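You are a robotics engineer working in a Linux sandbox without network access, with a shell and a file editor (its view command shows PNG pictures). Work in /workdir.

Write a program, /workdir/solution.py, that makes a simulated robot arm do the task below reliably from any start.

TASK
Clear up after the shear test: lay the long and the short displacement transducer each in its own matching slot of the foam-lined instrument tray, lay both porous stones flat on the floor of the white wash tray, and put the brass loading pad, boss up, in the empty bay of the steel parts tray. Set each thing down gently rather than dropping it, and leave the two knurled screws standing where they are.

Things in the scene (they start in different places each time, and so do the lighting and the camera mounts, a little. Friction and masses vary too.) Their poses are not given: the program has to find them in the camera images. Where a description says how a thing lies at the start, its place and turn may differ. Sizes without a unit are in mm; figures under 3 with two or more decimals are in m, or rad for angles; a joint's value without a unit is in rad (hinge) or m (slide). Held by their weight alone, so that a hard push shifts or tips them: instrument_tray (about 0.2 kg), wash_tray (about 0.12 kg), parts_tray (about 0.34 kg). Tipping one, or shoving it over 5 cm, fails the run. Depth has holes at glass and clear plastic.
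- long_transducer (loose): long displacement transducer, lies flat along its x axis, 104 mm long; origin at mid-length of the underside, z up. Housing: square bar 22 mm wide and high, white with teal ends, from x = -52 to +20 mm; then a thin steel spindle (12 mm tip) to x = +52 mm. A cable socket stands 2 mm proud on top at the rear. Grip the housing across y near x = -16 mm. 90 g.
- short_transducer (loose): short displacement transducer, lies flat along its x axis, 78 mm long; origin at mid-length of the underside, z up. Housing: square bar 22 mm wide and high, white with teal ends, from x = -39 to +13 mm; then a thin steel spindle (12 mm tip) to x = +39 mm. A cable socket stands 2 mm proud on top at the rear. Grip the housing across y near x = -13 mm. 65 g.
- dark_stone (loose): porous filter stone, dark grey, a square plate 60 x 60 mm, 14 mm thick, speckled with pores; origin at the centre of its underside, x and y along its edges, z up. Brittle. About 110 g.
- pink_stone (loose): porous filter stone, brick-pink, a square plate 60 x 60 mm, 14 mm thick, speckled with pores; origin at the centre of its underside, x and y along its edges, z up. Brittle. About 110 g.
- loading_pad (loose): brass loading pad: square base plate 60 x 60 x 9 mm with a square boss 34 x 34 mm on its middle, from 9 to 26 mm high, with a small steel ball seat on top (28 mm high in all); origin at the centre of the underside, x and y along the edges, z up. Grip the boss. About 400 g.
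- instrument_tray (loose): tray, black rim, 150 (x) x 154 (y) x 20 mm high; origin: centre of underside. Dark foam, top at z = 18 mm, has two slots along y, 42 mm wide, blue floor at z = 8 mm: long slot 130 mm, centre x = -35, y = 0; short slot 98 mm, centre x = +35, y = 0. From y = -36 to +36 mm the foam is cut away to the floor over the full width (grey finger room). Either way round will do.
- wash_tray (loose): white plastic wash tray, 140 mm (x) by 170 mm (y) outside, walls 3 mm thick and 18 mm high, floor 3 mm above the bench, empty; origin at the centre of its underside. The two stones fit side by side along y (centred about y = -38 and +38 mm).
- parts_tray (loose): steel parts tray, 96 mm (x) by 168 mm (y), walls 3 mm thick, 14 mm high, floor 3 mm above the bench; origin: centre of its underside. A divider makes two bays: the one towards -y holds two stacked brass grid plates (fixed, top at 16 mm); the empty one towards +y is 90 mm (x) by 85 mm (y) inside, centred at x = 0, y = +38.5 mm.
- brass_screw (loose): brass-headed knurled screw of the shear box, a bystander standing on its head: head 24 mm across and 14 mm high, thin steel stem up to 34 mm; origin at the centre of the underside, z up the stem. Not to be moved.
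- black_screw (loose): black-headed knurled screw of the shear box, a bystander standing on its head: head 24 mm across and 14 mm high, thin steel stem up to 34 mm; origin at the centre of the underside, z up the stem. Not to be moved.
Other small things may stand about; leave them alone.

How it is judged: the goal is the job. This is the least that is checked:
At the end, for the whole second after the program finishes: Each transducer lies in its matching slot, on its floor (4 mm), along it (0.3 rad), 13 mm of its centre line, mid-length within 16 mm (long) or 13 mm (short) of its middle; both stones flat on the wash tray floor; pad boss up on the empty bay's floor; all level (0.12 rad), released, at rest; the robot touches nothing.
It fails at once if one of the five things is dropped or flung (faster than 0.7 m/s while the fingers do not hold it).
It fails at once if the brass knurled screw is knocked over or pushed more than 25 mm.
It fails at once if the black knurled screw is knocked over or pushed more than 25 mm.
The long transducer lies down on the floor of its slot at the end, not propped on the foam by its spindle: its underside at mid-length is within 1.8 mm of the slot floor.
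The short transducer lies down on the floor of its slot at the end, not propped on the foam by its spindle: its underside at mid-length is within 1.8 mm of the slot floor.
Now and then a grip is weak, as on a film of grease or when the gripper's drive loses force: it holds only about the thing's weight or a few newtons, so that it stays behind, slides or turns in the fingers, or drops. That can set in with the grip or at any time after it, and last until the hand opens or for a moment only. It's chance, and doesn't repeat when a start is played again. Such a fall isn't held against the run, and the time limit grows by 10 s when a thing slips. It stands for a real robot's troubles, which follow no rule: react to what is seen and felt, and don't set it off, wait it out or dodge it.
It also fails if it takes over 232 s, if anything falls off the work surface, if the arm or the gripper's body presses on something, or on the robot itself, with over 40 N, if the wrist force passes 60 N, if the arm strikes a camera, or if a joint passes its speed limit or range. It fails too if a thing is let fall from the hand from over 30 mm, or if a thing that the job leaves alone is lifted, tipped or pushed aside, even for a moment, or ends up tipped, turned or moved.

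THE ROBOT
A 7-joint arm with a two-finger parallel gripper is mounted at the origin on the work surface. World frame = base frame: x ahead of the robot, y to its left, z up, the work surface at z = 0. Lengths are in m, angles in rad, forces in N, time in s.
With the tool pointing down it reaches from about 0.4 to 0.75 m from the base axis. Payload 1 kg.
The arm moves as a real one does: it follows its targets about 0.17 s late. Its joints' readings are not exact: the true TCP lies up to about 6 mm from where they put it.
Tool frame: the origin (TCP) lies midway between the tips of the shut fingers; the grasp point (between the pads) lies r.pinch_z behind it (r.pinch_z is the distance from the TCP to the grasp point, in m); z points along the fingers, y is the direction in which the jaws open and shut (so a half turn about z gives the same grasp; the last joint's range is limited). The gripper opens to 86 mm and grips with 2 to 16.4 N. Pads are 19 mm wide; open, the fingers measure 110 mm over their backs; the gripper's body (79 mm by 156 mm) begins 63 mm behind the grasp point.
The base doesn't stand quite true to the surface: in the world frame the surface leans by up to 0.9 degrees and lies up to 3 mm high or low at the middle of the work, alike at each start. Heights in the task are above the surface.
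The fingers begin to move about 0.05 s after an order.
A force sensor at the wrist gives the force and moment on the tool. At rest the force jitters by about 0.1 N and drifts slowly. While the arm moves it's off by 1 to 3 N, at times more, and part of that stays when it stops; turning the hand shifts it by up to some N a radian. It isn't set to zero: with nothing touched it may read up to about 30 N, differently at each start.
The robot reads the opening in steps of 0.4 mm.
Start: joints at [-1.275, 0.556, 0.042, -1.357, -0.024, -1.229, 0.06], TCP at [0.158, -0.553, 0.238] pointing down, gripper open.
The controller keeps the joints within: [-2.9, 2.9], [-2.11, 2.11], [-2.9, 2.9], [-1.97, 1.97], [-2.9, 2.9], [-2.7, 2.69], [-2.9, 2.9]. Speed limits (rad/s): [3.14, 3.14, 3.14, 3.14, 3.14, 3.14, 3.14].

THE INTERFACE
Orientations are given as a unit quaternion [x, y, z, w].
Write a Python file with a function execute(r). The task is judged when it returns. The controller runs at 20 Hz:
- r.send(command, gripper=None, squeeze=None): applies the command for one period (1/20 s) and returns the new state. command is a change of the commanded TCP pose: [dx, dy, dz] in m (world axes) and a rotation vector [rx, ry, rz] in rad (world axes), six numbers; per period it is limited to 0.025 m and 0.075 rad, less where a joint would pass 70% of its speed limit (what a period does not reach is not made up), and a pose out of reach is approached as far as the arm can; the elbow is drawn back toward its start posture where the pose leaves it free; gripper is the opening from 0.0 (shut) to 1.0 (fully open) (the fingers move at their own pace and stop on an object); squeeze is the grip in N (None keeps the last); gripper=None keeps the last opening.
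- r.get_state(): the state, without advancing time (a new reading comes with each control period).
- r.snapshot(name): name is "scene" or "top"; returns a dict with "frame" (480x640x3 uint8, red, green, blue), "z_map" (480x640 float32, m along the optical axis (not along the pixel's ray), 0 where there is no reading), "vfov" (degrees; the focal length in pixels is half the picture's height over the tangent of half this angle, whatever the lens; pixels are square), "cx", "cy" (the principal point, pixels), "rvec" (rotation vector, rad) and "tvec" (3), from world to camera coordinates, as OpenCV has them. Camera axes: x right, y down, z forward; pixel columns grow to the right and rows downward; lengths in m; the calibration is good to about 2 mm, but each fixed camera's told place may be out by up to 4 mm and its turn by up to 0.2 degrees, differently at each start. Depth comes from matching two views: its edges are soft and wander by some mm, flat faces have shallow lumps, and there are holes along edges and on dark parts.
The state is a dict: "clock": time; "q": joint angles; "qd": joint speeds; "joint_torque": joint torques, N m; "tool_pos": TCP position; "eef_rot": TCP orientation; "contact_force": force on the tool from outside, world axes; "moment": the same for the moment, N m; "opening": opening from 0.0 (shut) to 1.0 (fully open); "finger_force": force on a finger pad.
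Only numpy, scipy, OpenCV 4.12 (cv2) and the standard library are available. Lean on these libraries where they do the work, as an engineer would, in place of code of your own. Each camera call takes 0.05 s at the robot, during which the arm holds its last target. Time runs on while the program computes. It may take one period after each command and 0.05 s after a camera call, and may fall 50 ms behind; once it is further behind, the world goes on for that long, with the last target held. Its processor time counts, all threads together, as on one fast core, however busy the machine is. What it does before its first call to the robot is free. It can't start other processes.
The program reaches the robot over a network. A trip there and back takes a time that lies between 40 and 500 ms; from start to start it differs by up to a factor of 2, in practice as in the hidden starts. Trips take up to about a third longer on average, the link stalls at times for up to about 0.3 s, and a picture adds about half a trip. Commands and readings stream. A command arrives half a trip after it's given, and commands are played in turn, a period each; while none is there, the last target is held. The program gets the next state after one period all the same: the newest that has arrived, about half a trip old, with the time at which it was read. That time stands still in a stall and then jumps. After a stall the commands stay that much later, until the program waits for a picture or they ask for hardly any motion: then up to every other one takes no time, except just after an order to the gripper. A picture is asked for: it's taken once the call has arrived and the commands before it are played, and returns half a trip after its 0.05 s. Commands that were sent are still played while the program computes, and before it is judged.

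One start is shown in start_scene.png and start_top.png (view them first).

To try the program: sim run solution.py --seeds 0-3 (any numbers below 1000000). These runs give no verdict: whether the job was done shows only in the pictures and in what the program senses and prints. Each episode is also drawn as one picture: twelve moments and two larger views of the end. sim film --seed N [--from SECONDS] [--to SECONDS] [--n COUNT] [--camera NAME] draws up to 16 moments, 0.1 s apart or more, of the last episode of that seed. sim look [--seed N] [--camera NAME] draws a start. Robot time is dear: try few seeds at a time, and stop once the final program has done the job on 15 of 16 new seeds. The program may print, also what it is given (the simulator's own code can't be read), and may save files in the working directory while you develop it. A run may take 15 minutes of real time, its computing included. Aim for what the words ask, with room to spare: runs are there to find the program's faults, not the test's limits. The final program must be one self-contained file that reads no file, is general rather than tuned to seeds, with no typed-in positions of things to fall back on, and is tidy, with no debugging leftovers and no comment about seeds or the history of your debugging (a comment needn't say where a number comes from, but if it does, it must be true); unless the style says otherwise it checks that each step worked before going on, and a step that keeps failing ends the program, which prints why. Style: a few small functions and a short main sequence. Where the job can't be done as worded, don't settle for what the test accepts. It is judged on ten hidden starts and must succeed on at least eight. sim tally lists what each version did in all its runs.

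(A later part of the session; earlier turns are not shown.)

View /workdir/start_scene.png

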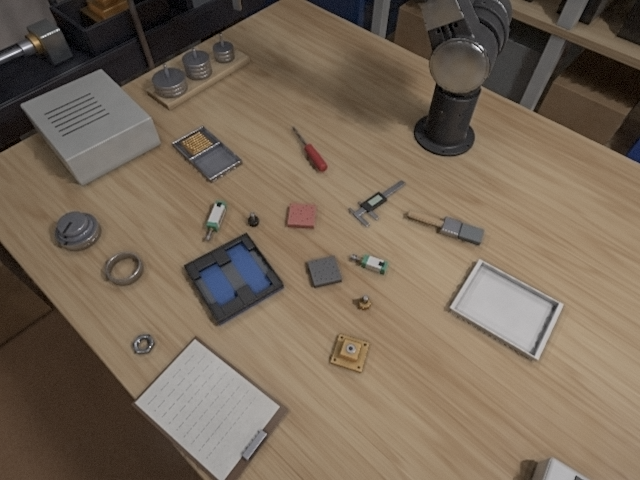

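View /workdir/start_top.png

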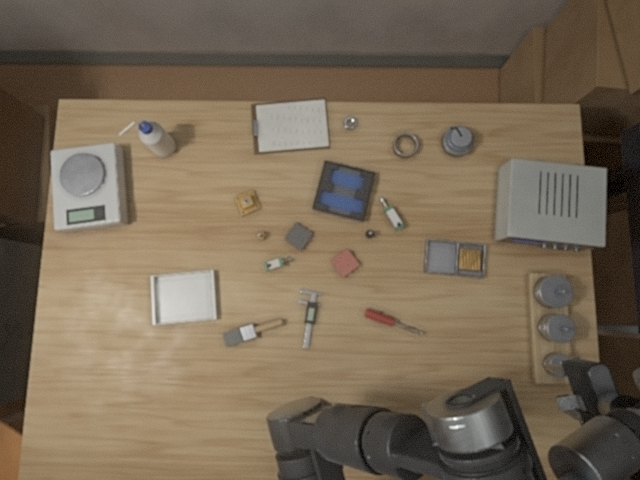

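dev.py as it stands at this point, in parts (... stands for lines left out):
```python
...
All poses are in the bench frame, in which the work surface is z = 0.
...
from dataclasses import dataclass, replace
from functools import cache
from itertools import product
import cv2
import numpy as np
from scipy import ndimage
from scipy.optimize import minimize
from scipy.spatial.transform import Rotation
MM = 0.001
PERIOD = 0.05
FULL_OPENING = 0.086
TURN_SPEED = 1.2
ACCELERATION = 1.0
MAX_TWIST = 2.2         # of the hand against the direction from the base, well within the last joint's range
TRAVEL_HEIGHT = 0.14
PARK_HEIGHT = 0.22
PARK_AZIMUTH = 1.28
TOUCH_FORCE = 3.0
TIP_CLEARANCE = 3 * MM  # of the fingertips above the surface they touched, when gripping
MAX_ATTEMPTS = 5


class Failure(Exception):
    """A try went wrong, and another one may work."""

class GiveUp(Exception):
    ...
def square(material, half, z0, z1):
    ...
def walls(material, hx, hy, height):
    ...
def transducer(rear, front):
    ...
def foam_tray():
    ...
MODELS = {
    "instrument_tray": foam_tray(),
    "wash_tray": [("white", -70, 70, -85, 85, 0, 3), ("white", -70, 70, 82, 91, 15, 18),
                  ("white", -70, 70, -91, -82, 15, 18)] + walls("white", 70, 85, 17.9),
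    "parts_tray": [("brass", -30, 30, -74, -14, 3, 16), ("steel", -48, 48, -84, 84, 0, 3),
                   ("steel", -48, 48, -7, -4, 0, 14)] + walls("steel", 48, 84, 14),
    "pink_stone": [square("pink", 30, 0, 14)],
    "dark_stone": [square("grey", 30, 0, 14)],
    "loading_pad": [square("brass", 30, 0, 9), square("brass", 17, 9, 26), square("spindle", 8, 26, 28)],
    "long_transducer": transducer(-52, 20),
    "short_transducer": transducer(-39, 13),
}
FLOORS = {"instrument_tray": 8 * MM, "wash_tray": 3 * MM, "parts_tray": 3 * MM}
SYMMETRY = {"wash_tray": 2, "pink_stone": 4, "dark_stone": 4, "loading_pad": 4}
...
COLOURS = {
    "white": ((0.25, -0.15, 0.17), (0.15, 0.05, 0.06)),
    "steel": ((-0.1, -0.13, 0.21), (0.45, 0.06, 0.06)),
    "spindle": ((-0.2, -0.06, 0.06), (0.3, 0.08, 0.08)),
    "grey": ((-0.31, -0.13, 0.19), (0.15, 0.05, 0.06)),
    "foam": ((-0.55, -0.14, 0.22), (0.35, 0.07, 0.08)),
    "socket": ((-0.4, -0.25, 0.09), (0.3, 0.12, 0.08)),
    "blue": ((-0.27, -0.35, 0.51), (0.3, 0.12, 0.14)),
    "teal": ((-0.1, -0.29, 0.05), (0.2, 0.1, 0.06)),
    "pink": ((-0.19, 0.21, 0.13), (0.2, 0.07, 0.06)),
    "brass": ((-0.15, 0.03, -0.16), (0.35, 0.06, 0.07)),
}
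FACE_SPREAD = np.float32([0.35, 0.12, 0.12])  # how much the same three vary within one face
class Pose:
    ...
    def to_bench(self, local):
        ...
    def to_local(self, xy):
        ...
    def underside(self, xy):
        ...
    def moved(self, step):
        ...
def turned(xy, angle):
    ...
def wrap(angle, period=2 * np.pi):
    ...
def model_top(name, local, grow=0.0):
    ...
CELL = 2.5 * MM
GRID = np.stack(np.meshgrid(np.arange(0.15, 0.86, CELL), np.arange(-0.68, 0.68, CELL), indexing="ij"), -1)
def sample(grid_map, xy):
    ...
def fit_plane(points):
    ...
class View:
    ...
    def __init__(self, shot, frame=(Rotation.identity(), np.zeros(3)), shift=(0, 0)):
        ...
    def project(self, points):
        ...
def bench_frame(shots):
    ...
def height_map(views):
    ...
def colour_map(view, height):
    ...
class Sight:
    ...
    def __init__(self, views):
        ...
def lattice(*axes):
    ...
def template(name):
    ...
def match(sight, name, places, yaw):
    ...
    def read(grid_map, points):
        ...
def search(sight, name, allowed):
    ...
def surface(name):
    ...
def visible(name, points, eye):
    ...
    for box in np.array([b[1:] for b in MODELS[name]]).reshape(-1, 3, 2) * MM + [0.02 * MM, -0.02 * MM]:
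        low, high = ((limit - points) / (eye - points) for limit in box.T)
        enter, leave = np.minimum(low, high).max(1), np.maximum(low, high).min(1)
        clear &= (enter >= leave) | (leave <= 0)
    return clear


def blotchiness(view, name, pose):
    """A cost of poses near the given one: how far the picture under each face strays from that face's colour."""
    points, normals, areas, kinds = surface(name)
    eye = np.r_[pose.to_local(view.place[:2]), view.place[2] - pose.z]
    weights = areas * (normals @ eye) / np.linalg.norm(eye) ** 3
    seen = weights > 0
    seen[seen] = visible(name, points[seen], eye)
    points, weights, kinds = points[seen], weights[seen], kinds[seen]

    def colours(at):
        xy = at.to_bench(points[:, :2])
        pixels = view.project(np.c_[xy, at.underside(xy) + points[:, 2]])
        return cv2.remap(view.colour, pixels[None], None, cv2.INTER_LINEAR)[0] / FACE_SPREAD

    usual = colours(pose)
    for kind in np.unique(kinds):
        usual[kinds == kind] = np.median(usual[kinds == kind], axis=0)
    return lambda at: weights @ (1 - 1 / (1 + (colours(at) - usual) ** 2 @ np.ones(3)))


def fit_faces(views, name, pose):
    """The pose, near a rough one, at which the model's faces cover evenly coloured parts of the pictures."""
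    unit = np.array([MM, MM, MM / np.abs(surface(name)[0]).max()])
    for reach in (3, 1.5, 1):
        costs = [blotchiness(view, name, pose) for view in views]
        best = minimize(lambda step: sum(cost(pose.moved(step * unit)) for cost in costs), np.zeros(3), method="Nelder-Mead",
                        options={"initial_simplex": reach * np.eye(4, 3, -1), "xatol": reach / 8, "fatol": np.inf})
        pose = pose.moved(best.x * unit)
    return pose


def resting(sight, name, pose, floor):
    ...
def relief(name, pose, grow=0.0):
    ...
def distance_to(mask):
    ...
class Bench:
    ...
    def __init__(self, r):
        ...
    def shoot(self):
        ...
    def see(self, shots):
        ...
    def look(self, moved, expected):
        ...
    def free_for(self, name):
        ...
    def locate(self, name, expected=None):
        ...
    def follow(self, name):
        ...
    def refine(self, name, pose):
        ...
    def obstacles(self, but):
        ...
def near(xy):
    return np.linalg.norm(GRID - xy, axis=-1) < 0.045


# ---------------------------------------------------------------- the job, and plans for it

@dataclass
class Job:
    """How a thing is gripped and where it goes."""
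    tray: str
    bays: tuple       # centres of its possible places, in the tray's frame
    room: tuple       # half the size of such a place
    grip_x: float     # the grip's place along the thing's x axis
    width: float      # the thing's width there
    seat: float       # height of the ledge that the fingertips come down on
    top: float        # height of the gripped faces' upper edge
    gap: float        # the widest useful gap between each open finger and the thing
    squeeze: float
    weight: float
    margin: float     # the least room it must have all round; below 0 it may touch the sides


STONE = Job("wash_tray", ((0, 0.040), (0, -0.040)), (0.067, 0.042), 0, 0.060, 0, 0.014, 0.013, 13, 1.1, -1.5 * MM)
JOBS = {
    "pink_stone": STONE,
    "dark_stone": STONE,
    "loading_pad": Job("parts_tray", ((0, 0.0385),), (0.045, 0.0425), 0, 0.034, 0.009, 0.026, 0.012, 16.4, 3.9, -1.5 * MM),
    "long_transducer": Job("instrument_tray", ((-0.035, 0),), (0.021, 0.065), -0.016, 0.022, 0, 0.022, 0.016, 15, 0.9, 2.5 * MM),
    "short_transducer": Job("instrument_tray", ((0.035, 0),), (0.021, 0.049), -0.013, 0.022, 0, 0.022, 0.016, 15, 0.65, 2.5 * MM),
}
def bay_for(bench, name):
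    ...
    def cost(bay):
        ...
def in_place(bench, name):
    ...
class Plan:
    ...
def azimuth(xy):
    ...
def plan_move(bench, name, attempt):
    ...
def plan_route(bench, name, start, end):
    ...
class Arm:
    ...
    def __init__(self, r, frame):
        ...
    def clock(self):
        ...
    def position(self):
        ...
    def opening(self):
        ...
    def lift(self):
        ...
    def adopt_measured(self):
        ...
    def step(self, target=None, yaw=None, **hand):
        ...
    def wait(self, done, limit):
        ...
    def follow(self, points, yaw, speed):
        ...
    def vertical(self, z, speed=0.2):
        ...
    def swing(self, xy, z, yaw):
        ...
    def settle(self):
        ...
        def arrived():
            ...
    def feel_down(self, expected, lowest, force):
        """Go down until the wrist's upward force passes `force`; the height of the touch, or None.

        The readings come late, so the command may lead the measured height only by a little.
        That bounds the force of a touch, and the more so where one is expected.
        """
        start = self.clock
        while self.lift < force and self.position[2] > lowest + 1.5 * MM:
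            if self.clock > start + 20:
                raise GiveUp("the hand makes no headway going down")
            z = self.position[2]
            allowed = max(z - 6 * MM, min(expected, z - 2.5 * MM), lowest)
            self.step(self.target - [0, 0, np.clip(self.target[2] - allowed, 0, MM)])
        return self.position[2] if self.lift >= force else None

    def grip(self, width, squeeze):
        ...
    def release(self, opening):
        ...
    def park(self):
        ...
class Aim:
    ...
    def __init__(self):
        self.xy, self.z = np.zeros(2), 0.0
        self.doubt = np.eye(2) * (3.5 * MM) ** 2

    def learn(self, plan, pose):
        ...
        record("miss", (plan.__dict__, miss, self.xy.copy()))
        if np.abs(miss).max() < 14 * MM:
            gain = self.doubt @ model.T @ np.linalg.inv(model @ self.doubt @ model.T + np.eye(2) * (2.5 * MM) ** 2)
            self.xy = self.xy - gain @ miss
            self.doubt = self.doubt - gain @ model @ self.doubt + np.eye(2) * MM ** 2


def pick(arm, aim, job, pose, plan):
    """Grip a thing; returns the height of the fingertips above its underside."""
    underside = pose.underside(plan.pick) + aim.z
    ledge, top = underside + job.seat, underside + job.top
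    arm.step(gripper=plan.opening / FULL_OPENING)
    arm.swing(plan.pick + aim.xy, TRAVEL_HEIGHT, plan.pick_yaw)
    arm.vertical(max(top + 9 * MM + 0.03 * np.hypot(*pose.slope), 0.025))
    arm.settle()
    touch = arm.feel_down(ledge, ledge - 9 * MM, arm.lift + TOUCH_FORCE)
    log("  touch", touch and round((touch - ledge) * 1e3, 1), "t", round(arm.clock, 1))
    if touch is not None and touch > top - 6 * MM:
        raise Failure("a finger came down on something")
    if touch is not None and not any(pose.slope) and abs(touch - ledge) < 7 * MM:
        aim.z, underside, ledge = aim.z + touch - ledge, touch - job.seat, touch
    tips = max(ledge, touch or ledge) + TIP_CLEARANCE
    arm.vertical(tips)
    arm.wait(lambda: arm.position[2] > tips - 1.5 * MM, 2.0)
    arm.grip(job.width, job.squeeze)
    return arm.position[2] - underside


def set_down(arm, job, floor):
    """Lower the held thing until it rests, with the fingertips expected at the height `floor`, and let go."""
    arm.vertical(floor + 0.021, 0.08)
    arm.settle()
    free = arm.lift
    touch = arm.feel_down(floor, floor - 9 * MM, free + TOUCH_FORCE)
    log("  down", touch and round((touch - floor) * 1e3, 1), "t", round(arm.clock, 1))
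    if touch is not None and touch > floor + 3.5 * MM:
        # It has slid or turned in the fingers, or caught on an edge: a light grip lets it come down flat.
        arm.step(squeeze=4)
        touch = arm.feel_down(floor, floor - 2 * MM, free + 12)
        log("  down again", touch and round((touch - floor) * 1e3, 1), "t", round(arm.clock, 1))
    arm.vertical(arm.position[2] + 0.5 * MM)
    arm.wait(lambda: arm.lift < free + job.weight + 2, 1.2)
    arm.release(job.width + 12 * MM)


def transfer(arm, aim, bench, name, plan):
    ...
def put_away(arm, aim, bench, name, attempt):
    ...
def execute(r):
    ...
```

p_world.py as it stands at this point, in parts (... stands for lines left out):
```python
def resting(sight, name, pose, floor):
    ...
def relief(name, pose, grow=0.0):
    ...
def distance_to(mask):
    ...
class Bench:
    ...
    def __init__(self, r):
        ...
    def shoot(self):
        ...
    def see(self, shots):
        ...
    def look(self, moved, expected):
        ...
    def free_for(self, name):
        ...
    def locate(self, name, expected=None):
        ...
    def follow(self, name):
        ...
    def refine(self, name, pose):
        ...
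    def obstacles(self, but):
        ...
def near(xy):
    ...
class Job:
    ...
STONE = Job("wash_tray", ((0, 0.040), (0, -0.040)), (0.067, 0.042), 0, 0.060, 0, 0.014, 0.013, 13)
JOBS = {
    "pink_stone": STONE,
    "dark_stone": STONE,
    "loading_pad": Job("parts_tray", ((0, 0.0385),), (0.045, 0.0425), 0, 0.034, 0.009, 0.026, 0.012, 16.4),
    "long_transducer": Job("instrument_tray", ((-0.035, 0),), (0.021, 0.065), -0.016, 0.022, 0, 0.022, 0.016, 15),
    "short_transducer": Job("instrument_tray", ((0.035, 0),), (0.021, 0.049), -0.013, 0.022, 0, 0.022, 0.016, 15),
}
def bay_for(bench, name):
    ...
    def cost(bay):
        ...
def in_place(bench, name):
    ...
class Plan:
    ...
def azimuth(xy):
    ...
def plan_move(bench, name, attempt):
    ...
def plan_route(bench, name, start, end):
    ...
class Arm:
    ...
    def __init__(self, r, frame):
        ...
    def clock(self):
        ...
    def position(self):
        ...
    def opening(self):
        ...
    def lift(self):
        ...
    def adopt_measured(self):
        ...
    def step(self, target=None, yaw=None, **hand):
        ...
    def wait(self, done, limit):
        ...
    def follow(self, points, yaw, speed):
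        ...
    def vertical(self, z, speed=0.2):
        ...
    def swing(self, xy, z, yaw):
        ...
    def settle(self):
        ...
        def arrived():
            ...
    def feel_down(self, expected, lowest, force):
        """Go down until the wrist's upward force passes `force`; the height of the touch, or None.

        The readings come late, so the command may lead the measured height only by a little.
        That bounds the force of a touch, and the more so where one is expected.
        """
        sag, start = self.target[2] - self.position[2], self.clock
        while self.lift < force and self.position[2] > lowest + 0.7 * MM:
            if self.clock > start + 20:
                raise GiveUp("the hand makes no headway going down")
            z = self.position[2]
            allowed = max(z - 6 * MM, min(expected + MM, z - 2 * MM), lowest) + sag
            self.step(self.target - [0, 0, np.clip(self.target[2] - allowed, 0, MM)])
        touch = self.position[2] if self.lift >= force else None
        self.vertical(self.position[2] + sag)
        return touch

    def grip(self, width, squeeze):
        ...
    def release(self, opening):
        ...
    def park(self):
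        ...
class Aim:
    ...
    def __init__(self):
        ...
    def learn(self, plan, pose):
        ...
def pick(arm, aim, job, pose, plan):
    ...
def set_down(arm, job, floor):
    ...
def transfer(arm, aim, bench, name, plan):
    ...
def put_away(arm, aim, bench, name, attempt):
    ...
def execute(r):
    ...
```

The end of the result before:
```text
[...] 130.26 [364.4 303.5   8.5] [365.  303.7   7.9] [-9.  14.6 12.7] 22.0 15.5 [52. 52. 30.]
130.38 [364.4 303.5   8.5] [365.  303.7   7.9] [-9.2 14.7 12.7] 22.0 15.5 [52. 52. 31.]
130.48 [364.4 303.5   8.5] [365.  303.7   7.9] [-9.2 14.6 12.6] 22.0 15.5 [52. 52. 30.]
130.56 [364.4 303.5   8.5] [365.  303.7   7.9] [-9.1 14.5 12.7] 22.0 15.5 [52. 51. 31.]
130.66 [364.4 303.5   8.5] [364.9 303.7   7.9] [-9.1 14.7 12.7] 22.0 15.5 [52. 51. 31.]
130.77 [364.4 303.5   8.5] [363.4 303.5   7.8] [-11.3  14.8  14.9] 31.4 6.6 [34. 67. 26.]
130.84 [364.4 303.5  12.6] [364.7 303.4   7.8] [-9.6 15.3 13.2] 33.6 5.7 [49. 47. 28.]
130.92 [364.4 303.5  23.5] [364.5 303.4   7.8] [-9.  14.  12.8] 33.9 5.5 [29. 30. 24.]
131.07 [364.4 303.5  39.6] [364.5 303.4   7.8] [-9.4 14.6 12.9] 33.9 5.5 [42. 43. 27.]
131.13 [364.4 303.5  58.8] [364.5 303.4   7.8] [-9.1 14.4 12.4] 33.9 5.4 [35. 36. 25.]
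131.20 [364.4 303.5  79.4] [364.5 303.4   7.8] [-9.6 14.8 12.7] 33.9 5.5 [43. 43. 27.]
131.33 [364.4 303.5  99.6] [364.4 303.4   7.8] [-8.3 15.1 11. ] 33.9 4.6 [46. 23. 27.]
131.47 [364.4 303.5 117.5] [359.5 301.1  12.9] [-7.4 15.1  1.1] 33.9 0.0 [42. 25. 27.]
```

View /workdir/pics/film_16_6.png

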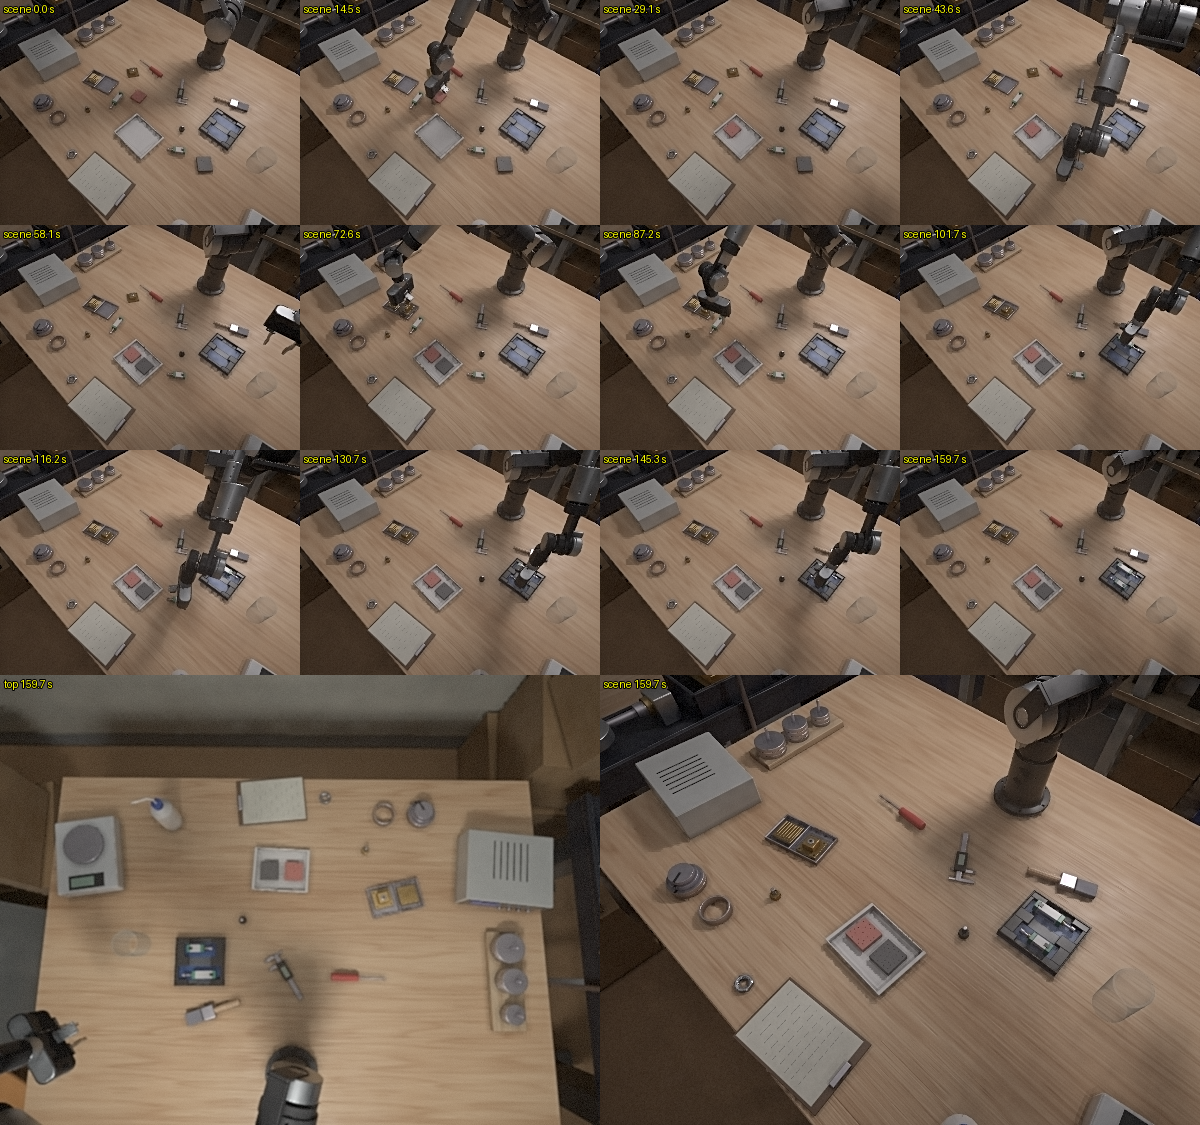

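```bash
cd /workdir; python3 - <<'E'
s=open('dev.py').read()
def rep(a,b):
    global s
    assert a in s,a
    s=s.replace(a,b)
a=s.index('def pick(');b=s.index('def set_down')
s=s[:a]+'''def pick(arm, aim, job, pose, plan):
    """Grip a thing; returns the height of the fingertips above its underside."""
    underside = pose.underside(plan.pick) + aim.z
    ledge, top = underside + job.seat, underside + job.top
    arm.step(gripper=plan.opening / FULL_OPENING)
    arm.swing(plan.pick + aim.xy, TRAVEL_HEIGHT, plan.pick_yaw)
    arm.vertical(top + (0.006 if aim.touched else 0.010) + 0.03 * np.hypot(*pose.slope))
    arm.settle()
    touch = arm.feel_down(ledge, ledge + (TIP_CLEARANCE if aim.touched else -0.010), arm.lift + TOUCH_FORCE)
    log("  touch", touch and round((touch - ledge) * 1e3, 1), "t", round(arm.clock, 1))
    if touch is not None:
        if touch > top - 7 * MM:
            raise Failure("a finger came down on something")
        if not aim.touched:
            aim.z, aim.touched, underside = touch - ledge, True, touch - job.seat
        # Joint friction keeps the fingers pressed down unless they are first drawn well clear.
        for z in (touch + 9 * MM, touch + TIP_CLEARANCE):
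            arm.vertical(z)
            arm.settle()
    arm.grip(job.width, job.squeeze)
    return arm.position[2] - underside


'''+s[b:]
rep("self.xy, self.z = np.zeros(2), 0.0","self.xy, self.z = np.zeros(2), 0.0\n        self.touched = False  # z is found by touching the bench at the first pick")
rep("TIP_CLEARANCE = 3 * MM  # of the fingertips above the surface they touched, when gripping","TIP_CLEARANCE = 3.5 * MM  # of the fingertips above the surface below them, when gripping")
rep('''    arm.vertical(arm.position[2] + 0.5 * MM)
    arm.wait(lambda: arm.lift < free + job.weight + 2, 1.2)
''','''    arm.vertical(arm.position[2] + 1.5 * MM)
''')
rep("    weight: float\n","");rep("13, 1.1,","13,");rep("16.4, 3.9,","16.4,");rep("15, 0.9,","15,");rep("15, 0.65,","15,")
rep("min(expected, z - 2.5 * MM), lowest)","min(expected + MM, z - 2 * MM), lowest)")
rep("lowest + 1.5 * MM","lowest + 1.2 * MM")
open('dev.py','w').write(s)
E
cat dev.py hooks.py > try.py; sim run try.py --seeds 7-10
```

```text
seed 7: ran (119.77 s, 5.44 s of it while the program computed)
  peaks (forces smoothed over 0.04 s; joint_speed as a share of its limit): {'wrist_N': 13.64, 'joint_speed': 0.41}
  printed:
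      clear 35.2
    pink_stone t 3.5 pick [ 0.536 -0.315] -1.45 place [ 0.374 -0.297] -1.57 open 0.086 [0. 0.]
      settle short [-0.4 -4.   3. ] [-0.53  0.89  0.05 -1.4  -0.05 -0.84  0.98]
      touch -0.5 t 12.6
      grip 60.3 13.0
      down -0.4 t 22.3
      trays [[463.4, 332.4], [374.3, -255.2], [579.6, 78.4]]
      miss [-0.2  1.2] aim [0. 0.]
      clear 21.4
    dark_stone t 25.8 pick [0.616 0.27 ] 1.17 place [ 0.374 -0.215] 1.58 open 0.086 [0. 0.]
      touch None t 36.7
      grip 60.3 13.0
      down -0.5 t 47.3
      trays [[463.4, 332.4], [374.1, -255.0], [579.6, 78.4]]
      miss [2.8 3.2] aim [0.3 0. ]
      clear 55.8
    loading_pad t 51.6 pick [0.451 0.173] -1.18 place [0.586 0.116] -1.75 open 0.058 [0. 0.]
      touch None t 60.7
      grip 33.9 16.4
      down 0.3 t 68.3
      trays [[463.4, 332.4], [374.3, -255.0], [579.5, 78.0]]
      miss [-0.8 -0.5] aim [ 2.  -0.4]
      clear 32.1
    long_transducer t 72.8 pick [ 0.551 -0.113] -0.48 place [0.429 0.316] 1.58 open 0.054 [-0.016  0.   ]
      touch None t 81.7
      grip 22.0 15.0
      down -0.0 t 91.5
      trays [[463.4, 332.4], [374.3, -255.0], [579.5, 78.0]]
      miss [1.9 3.4] aim [ 2.1 -0.7]
      clear 69.6
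    short_transducer t 94.8 pick [0.425 0.001] 0.57 place [0.499 0.32 ] 1.58 open 0.054 [-0.013  0.   ]
      touch None t 103.6
      grip 22.0 15.0
      down 0.3 t 112.8
      trays [[463.2, 332.3], [374.3, -255.0], [579.5, 78.0]]
      miss [ 1.4 -0.4] aim [ 2.9 -2.2]
    All five things are in their places.
    /workdir/runs/r_1799227889_213721.pkl
seed 8: ran (121.23 s, 5.43 s of it while the program computed)
  peaks (forces smoothed over 0.04 s; joint_speed as a share of its limit): {'wrist_N': 12.24, 'joint_speed': 0.25}
  printed:
      clear 54.4
    pink_stone t 3.3 pick [0.563 0.029] 1.51 place [ 0.572 -0.093] 1.63 open 0.086 [0. 0.]
      settle short [-0.  -3.7  3. ] [-0.02  0.76  0.15 -1.67 -0.14 -0.7  -1.31]
      touch -0.5 t 14.6
      grip 60.3 13.0
      down -0.2 t 24.4
      trays [[368.3, 336.8], [575.6, -132.0], [345.9, -345.5]]
      miss [-0.2  1.1] aim [0. 0.]
      clear 44.9
    dark_stone t 28.7 pick [0.582 0.292] 1.74 place [ 0.578 -0.172] 1.63 open 0.086 [0. 0.]
      touch None t 37.5
      grip 60.3 13.0
      down -0.8 t 48.3
      trays [[368.3, 336.9], [575.6, -131.9], [345.9, -345.4]]
      miss [-1.1  1.8] aim [-0. -0.]
      clear 35.9
    loading_pad t 52.6 pick [0.514 0.194] 1.75 place [ 0.355 -0.308] 1.32 open 0.058 [0. 0.]
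      touch None t 61.4
      grip 33.9 16.4
      down -0.9 t 71.2
      trays [[368.2, 337.0], [575.6, -131.9], [345.8, -345.1]]
      miss [-1.1  2.7] aim [-0.6 -0.1]
      clear 64.9
    long_transducer t 75.1 pick [ 0.58  -0.323] 0.85 place [0.332 0.323] 1.51 open 0.054 [-0.016  0.   ]
      touch None t 82.7
      grip 22.0 15.0
      down 0.7 t 93.4
      trays [[368.6, 337.0], [575.5, -131.9], [346.3, -345.4]]
      miss [ 1.  -4.2] aim [-1.4  0.3]
      clear 41.1
    short_transducer t 96.7 pick [ 0.424 -0.053] -0.57 place [0.403 0.322] 1.51 open 0.054 [-0.013  0.   ]
      touch None t 105.6
      grip 22.0 15.0
      down 0.7 t 114.6
      trays [[368.7, 337.0], [575.5, -131.9], [346.3, -345.5]]
      miss [1.8 5.8] aim [-1.7  1.9]
    All five things are in their places.
    /workdir/runs/r_1799227896_216969.pkl
seed 9: ran (136.69 s, 5.25 s of it while the program computed)
  peaks (forces smoothed over 0.04 s; joint_speed as a share of its limit): {'wrist_N': 18.22, 'joint_speed': 0.33}
  printed:
      clear 32.1
    pink_stone t 3.8 pick [0.659 0.243] 0.41 place [0.529 0.315] 1.33 open 0.086 [0. 0.]
      settle short [-0.3 -3.8  3. ] [ 0.28  0.99  0.21 -1.14 -0.21 -1.01  0.1 ]
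      touch 0.8 t 15.8
      grip 60.3 13.0
      down -0.1 t 27.8
      trays [[410.3, -302.7], [540.9, 353.1], [674.1, 28.9]]
      miss [2.7 3. ] aim [0. 0.]
      clear 43.3
    dark_stone t 31.7 pick [ 0.567 -0.088] -0.32 place [0.551 0.392] 1.33 open 0.086 [0. 0.]
      touch None t 41.8
      grip 60.3 13.0
      down -1.2 t 53.9
      trays [[410.3, -302.7], [541.1, 353.0], [674.1, 28.9]]
      miss [-3.7  3.9] aim [ 2.  -1.2]
      clear 75.6
    loading_pad t 57.6 pick [ 0.686 -0.144] -1.29 place [0.667 0.067] -1.39 open 0.058 [0. 0.]
      touch None t 69.2
      grip 33.9 16.4
      down -0.3 t 78.6
      trays [[410.3, -302.7], [544.0, 352.3], [674.2, 28.7]]
      miss [1.6 0.7] aim [ 0.2 -4. ]
      clear 72.1
    long_transducer t 83.0 pick [ 0.489 -0.097] -1.96 place [ 0.38  -0.327] -1.33 open 0.054 [-0.016  0.   ]
      touch None t 94.0
      grip 22.0 15.0
      down 0.5 t 103.4
      trays [[410.3, -302.8], [544.5, 352.2], [674.2, 28.7]]
      miss [4.1 0.7] aim [-0.4 -4.4]
      clear 70.7
    short_transducer t 106.8 pick [0.509 0.047] 0.65 place [ 0.441 -0.282] -1.32 open 0.054 [-0.013  0.   ]
      touch None t 118.1
      grip 22.0 15.0
      down 0.7 t 129.1
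      trays [[410.3, -302.5], [544.5, 352.2], [674.2, 28.7]]
      miss [ 1.7 -0.2] aim [-1.8 -5.3]
    All five things are in their places.
    /workdir/runs/r_1799227917_208971.pkl
seed 10: ran (115.53 s, 5.7 s of it while the program computed)
  peaks (forces smoothed over 0.04 s; joint_speed as a share of its limit): {'wrist_N': 12.78, 'joint_speed': 0.42}
  printed:
      clear 49.5
    pink_stone t 3.6 pick [ 0.561 -0.237] -1.41 place [ 0.389 -0.279] -1.46 open 0.086 [0. 0.]
      settle short [-0.5 -3.8  2.9] [-0.39  0.86  0.04 -1.45 -0.04 -0.82  1.07]
      touch -2.1 t 13.1
      grip 60.3 13.0
      down -0.1 t 22.6
      trays [[680.7, -15.3], [393.3, -317.7], [476.1, 294.1]]
      miss [ 3.4 -0.5] aim [0. 0.]
      clear 23.6
    dark_stone t 26.0 pick [ 0.531 -0.086] -0.29 place [ 0.398 -0.357] -1.47 open 0.086 [0. 0.]
      touch None t 34.1
      grip 60.3 13.0
      down 0.5 t 42.9
      trays [[680.8, -15.3], [393.3, -318.2], [476.1, 294.1]]
      miss [ 0.9 -1.8] aim [-2.2 -0.2]
      clear 35.5
    loading_pad t 46.3 pick [0.537 0.148] 1.65 place [0.474 0.333] 1.63 open 0.058 [0. 0.]
      touch None t 57.2
      grip 33.9 16.4
      down -0.2 t 65.0
      trays [[680.7, -15.4], [393.0, -318.5], [476.2, 294.3]]
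      miss [ 3.9 -2.3] aim [-2.8 -1.2]
      clear 87.6
    long_transducer t 68.4 pick [0.496 0.03 ] -0.56 place [0.648 0.004] -1.68 open 0.054 [-0.016  0.   ]
      touch None t 78.3
      grip 22.0 15.0
      down 0.4 t 86.7
      trays [[680.7, -15.4], [392.9, -318.4], [476.3, 294.4]]
      miss [-2.3 -0.4] aim [-1.3 -1.8]
      clear 26.3
    short_transducer t 91.3 pick [0.629 0.198] 0.27 place [ 0.714 -0.032] 1.46 open 0.054 [-0.013  0.   ]
      touch None t 99.4
      grip 22.0 15.0
      down 0.5 t 107.7
      trays [[680.9, -15.4], [393.3, -318.2], [476.3, 294.0]]
      miss [0.9 4.8] aim [-0.7 -2.8]
    All five things are in their places.
    /workdir/runs/r_1799227893_217407.pkl
seed 7 drawn, picture: /workdir/pics/film_20_7.png
seed 8 drawn, picture: /workdir/pics/film_20_8.png
seed 9 drawn, picture: /workdir/pics/film_20_9.png
seed 10 drawn, picture: /workdir/pics/film_20_10.png
4 run
```

```bash
cd /workdir; cat > reg.py <<'E'
import glob,pickle,numpy as np,sys
np.set_printoptions(precision=1,suppress=True,linewidth=200)
runs=[]
for f in sorted(glob.glob('runs/*.pkl'))[3:]:
    R=pickle.load(open(f,'rb'));runs.append((int(f.split('_')[1])>1799227800,[v for k,v in R if k=='miss']))
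u=lambda a:np.array([np.cos(a),np.sin(a)])
def basis(p,yaw):
    r=p/np.linalg.norm(p);t=np.array([-r[1],r[0]]);q=(p-[.55,0])
    return {'const':np.eye(2),'rad':r[:,None],'tan':t[:,None],'scale':q[:,None]/.3,'rot':np.array([-q[1],q[0]])[:,None]/.3,'tool':np.c_[u(yaw),u(yaw+np.pi/2)]}
def rows(pl):
    a,c=u(pl['place_yaw']),u(pl['place_yaw']+np.pi/2);B1,B2=basis(pl['pick'],pl['pick_yaw']),basis(pl['place'],pl['place_yaw'])
    return {k:np.array([c@B2[k],a@B2[k]-u(pl['pick_yaw'])@B1[k]]) for k in B1}
data=[]
for clean,ms in runs:
    X={k:[] for k in rows(ms[0][0])};y=[]
    for pl,miss,aim in ms:
        Rr=rows(pl);raw=(miss-Rr['const']@aim)*1e3;s=slice(0,2) if clean else slice(1,2)
        for k in X:X[k].append(Rr[k][s])
        y.append(raw[s])
    data.append(({k:np.vstack(v) for k,v in X.items()},np.concatenate(y)))
from scipy.optimize import minimize
from scipy.linalg import block_diag
K=list(data[0][0]);Y=np.concatenate([d[1] for d in data]);print('raw rms',Y.std(),len(Y))
def nll(th):
    C=block_diag(*[sum(th[i]**2*X[k]@X[k].T for i,k in enumerate(K)) for X,y in data])+np.eye(len(Y))*(th[-1]**2+.01)
    for i,k in enumerate(K):
        A=np.vstack([X[k] for X,y in data]);C=C+th[len(K)+i]**2*A@A.T
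    nll.C=C;return np.linalg.slogdet(C)[1]+Y@np.linalg.solve(C,Y)
o=minimize(nll,np.ones(2*len(K)+1));th=abs(o.x);print(K,'per start',th[:len(K)],'shared',th[len(K):-1],'noise',th[-1]);nll(th)
for i,k in enumerate(K):
    A=np.vstack([X[k] for X,y in data]);print(k,th[len(K)+i]**2*A.T@np.linalg.solve(nll.C,Y))
E
python3 reg.py; python3 ov.py $(ls runs/*.pkl | tail -4) | tail -20
```

View /workdir/a.png

```text
raw rms 3.1032953776126817 61
['const', 'rad', 'tan', 'scale', 'rot', 'tool'] per start [1.9 0.  0.  0.  0.  0. ] shared [2.7 3.2 0.5 0.  1.5 0. ] noise 1.266996971791112
const [1.7 3.2]
rad [-3.2]
tan [0.2]
scale [-0.]
rot [1.4]
tool [-0.  0.]
pink_stone [-0.1 -0.9] 3.0 True [[463.4, 332.4], [374.3, -255.2], [579.6, 78.4]]
dark_stone [-2.7  3. ] 3.0 True [[463.4, 332.4], [374.1, -255.0], [579.6, 78.4]]
loading_pad [-0.3  0.9] 3.0 True [[463.4, 332.4], [374.3, -255.0], [579.5, 78.0]]
long_transducer [-3.2 19.3] 8.0 True [[463.4, 332.4], [374.3, -255.0], [579.5, 78.0]]
short_transducer [-1.8 12.3] 8.0 True [[463.2, 332.3], [374.3, -255.0], [579.5, 78.0]]
pink_stone [3.5 1.3] 3.0 True [[680.7, -15.3], [393.3, -317.7], [476.1, 294.1]]
dark_stone [0.2 1.4] 3.0 True [[680.8, -15.3], [393.3, -318.2], [476.1, 294.1]]
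loading_pad [-4. -3.] 3.0 True [[680.7, -15.4], [393.0, -318.5], [476.2, 294.3]]
long_transducer [ -4.3 -14.9] 8.0 True [[680.7, -15.4], [392.9, -318.4], [476.3, 294.4]]
short_transducer [ 0.9 17.5] 8.0 True [[680.9, -15.4], [393.3, -318.2], [476.3, 294.0]]
pink_stone [0.4 1.4] 3.0 True [[368.3, 336.8], [575.6, -132.0], [345.9, -345.5]]
dark_stone [1.1 2. ] 3.0 True [[368.3, 336.9], [575.6, -131.9], [345.9, -345.4]]
loading_pad [2.  2.4] 3.0 True [[368.2, 337.0], [575.6, -131.9], [345.8, -345.1]]
long_transducer [ 0.1 12. ] 8.0 True [[368.6, 337.0], [575.5, -131.9], [346.3, -345.4]]
short_transducer [-0.9 18.7] 8.0 True [[368.7, 337.0], [575.5, -131.9], [346.3, -345.5]]
pink_stone [-2.3  3.5] 3.0 True [[410.3, -302.7], [540.9, 353.1], [674.1, 28.9]]
dark_stone [4.1 2.7] 3.0 True [[410.3, -302.7], [541.1, 353.0], [674.1, 28.9]]
loading_pad [ 2.  -0.6] 3.0 True [[410.3, -302.7], [544.0, 352.3], [674.2, 28.7]]
long_transducer [ 0.4 16.1] 8.0 True [[410.3, -302.8], [544.5, 352.2], [674.2, 28.7]]
short_transducer [  5.  -11.7] 8.0 True [[410.3, -302.5], [544.5, 352.2], [674.2, 28.7]]
```

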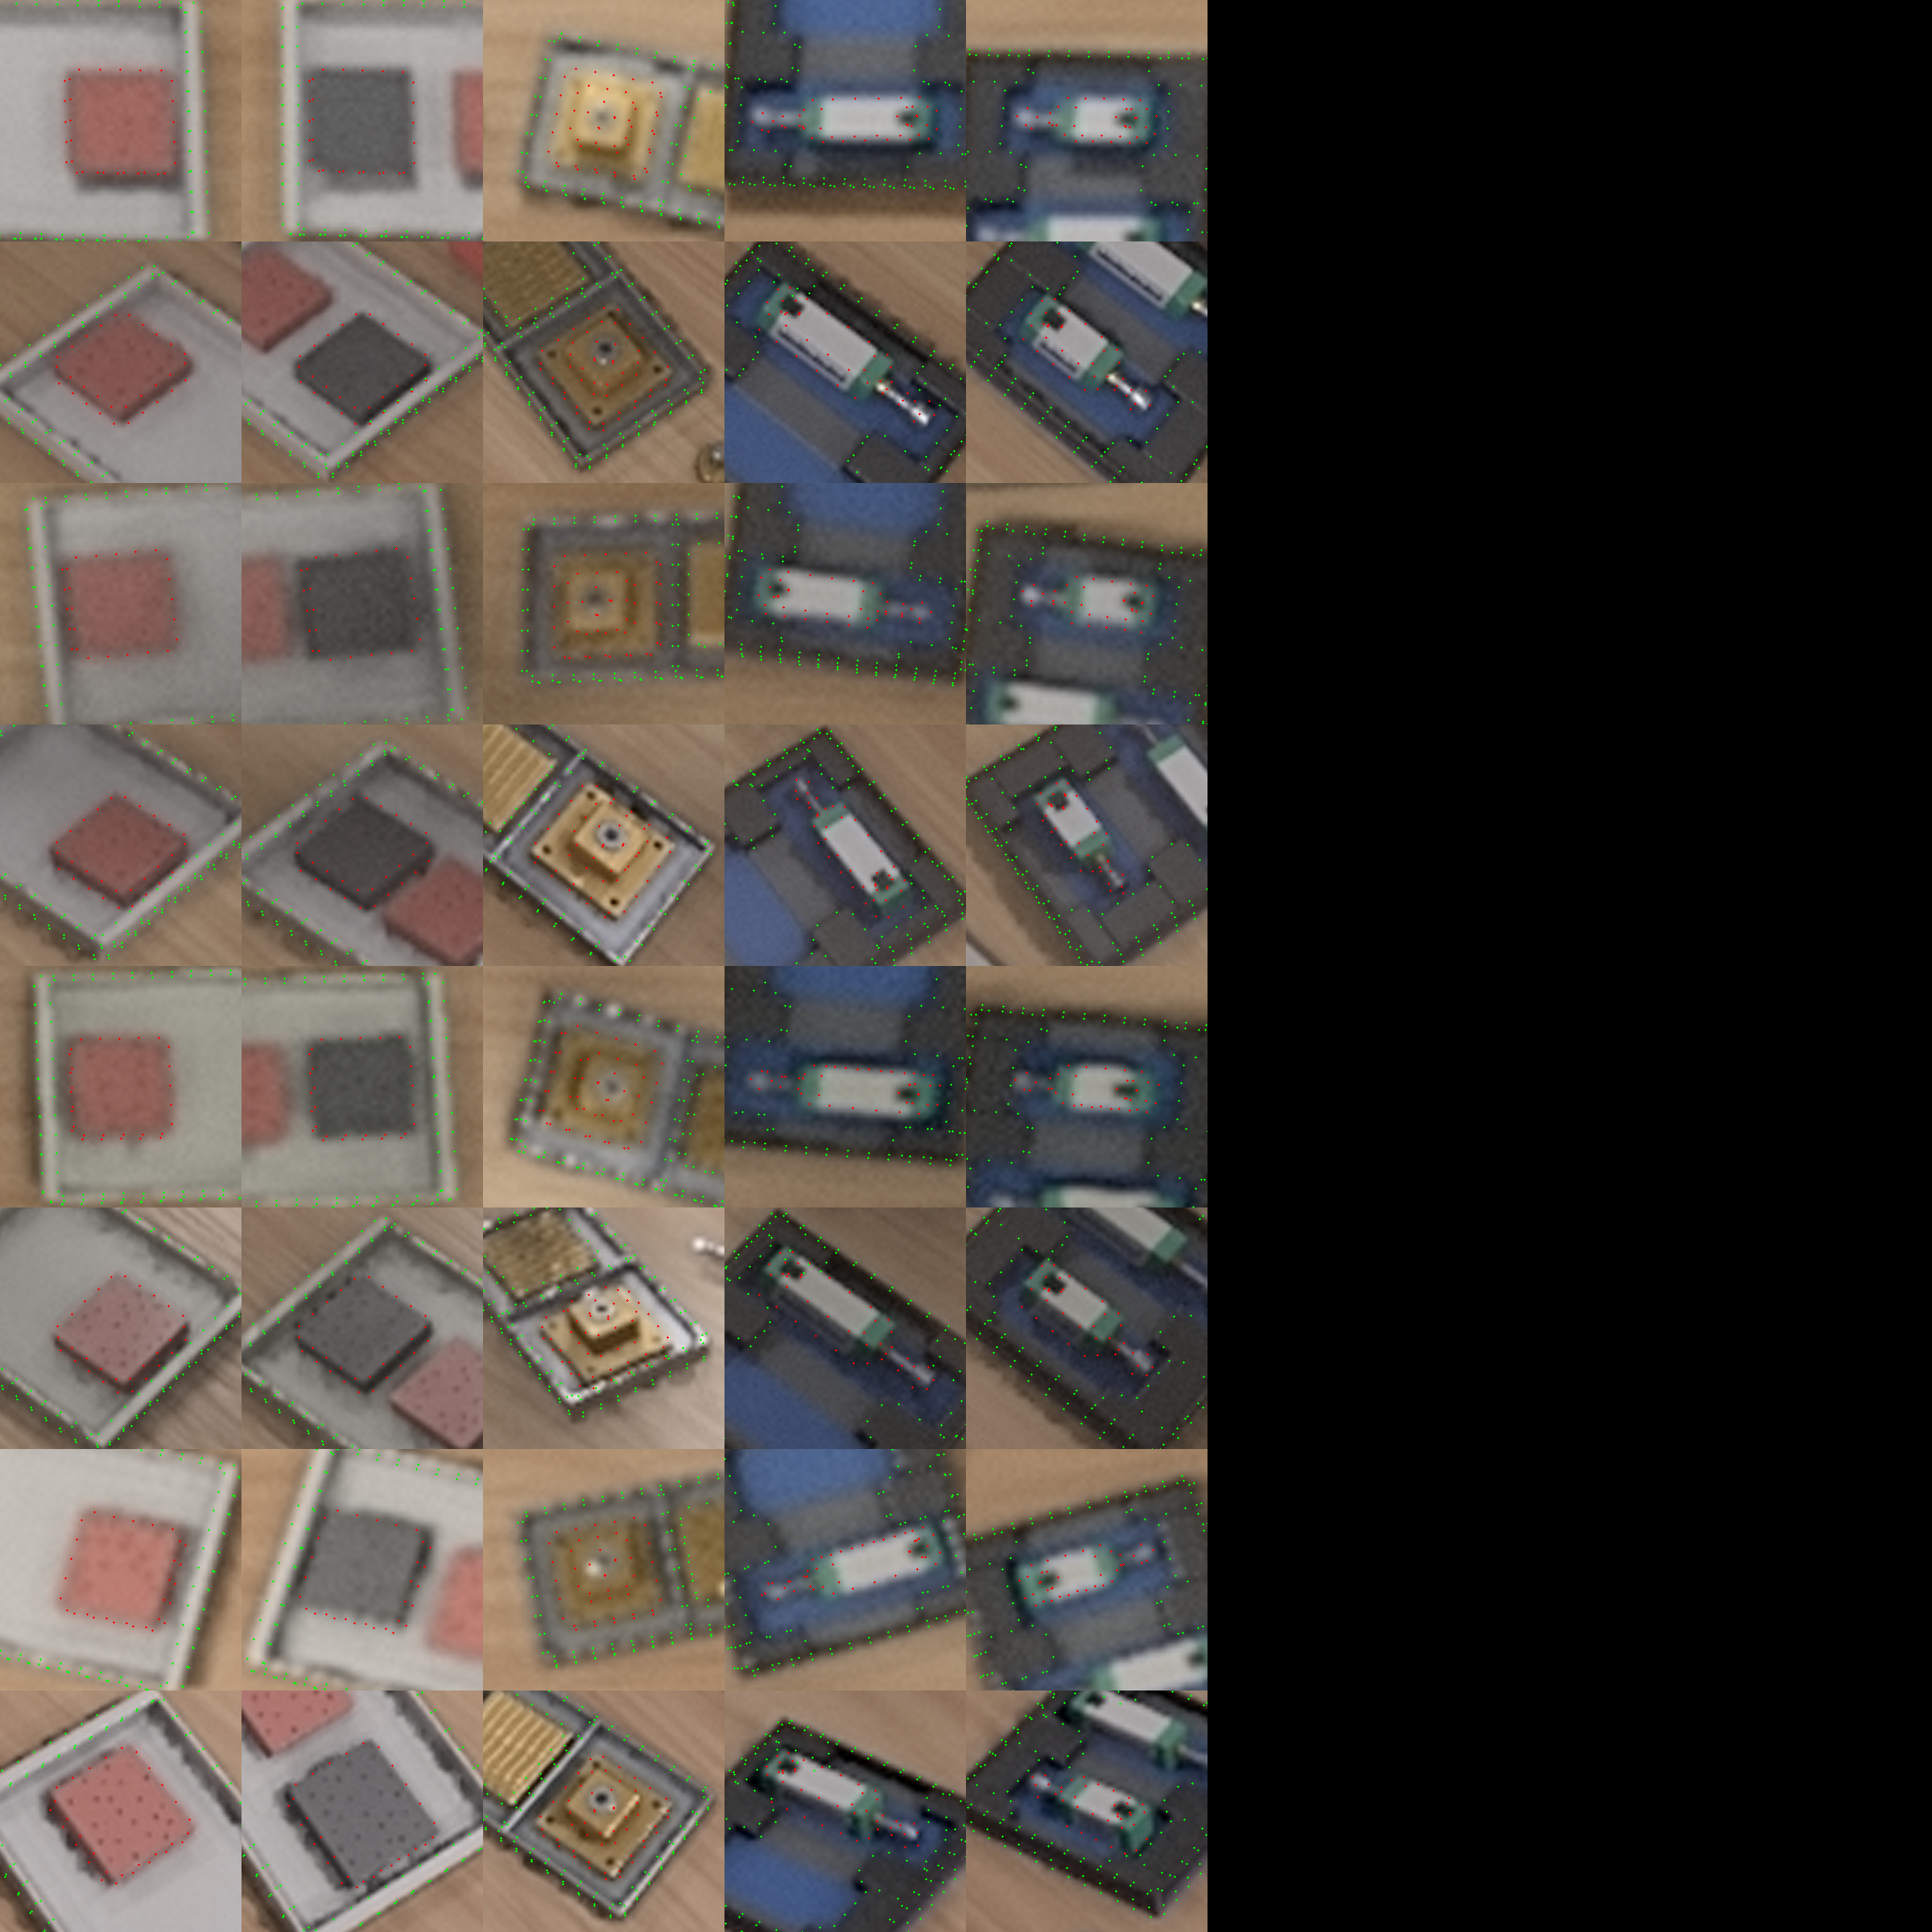

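```bash
cd /workdir; cat >> reg.py <<'E'
print('held-out runs: along miss, predicted')
W={'const':[1.7,3.2],'rad':[-3.2],'rot':[1.4]}
for f in sorted(glob.glob('runs/*.pkl'))[:3]:
    o=[]
    for pl,miss,aim in [v for k,v in pickle.load(open(f,'rb')) if k=='miss']:
        if np.linalg.norm(pl['pick']-pl['place'])<.05: continue
        Rr=rows(pl);o.append('%.1f/%.1f'%(((miss-Rr['const']@aim)*1e3)[1],sum(Rr[k]@W[k] for k in W)[1]))
    print(o)
E
python3 reg.py | tail -4
cat > jit.py <<'E'
import glob,sys,ov,numpy as np
src=open('dev.py').read();sw,sp=float(sys.argv[1]),eval(sys.argv[2])
a=src.index('def blotchiness');b=src.index('def fit_faces')
exec(src[a:b].replace("weights = areas *","weights = np.where(normals[:,2]>0,1,%f)*areas *"%sw),ov.__dict__);ov.FACE_SPREAD=np.float32(sp)
J={n:[] for n in ov.MODELS};A={n:[] for n in ov.MODELS}
for f in sorted(glob.glob('runs/*.pkl'))[7:11]+sorted(glob.glob('runs/*.pkl'))[:3]:
    prev=None;clean=int(f.split('_')[1])>1799227800
    for b,sh,n,e in ov.replay(f):
        for m in J:
            if prev and m!=n and clean: J[m].append(np.linalg.norm(b.poses[m].xy-prev[m].xy)*1e3)
            q=[ov.fit_faces([v],m,b.poses[m]).xy for v in b.sight.views];A[m].append(np.linalg.norm(q[0]-q[1])*1e3)
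        prev=dict(b.poses)
print(sw,sp,'jit max',np.array([max(v) for v in J.values()]),'agree rms',np.array([np.sqrt(np.mean(np.square(v))) for v in A.values()]),'max',np.array([max(v) for v in A.values()]))
E
export OMP_NUM_THREADS=1 OPENBLAS_NUM_THREADS=1
(python3 jit.py 1 "[.35,.12,.12]" & python3 jit.py .3 "[.35,.12,.12]" & python3 jit.py .3 "[.2,.1,.1]" & python3 jit.py 0.01 "[.25,.1,.1]" & wait)
```

```text
held-out runs: along miss, predicted
['7.5/3.5', '-2.8/1.3', '-8.9/-4.1', '-0.9/-0.9', '7.6/4.4']
['-8.0/-1.4', '2.0/0.5', '-9.4/-2.0']
['-0.8/2.1', '-11.1/1.3', '-10.3/-3.9', '-5.6/-1.1', '-0.8/-1.4']
0.3 [0.2, 0.1, 0.1] jit max [0.5 3.4 0.6 2.6 3.4 0.4 0.2 0.3] agree rms [3.  2.4 2.4 2.5 2.8 1.8 1.4 1.3] max [5.5 8.  3.7 4.7 5.7 3.9 2.7 2.4]
1.0 [0.35, 0.12, 0.12] jit max [0.4 3.  0.6 2.5 3.1 0.3 0.9 0.2] agree rms [1.8 2.9 2.2 2.  2.4 2.  1.7 1.4] max [3.6 6.8 4.3 3.6 3.8 4.4 2.9 2.6]
0.01 [0.25, 0.1, 0.1] jit max [0.5 3.5 0.7 2.8 3.1 0.3 0.2 0.2] agree rms [3.  1.5 2.5 2.6 3.  1.9 1.2 1.3] max [5.8 2.6 4.  4.5 5.4 4.2 2.7 2.2]
0.3 [0.35, 0.12, 0.12] jit max [0.4 3.5 0.9 2.8 3.2 0.3 0.2 0.2] agree rms [2.4 1.9 2.4 2.5 2.5 1.8 1.2 1.4] max [4.7 3.6 3.4 4.5 4.3 4.1 1.9 2.6]
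```

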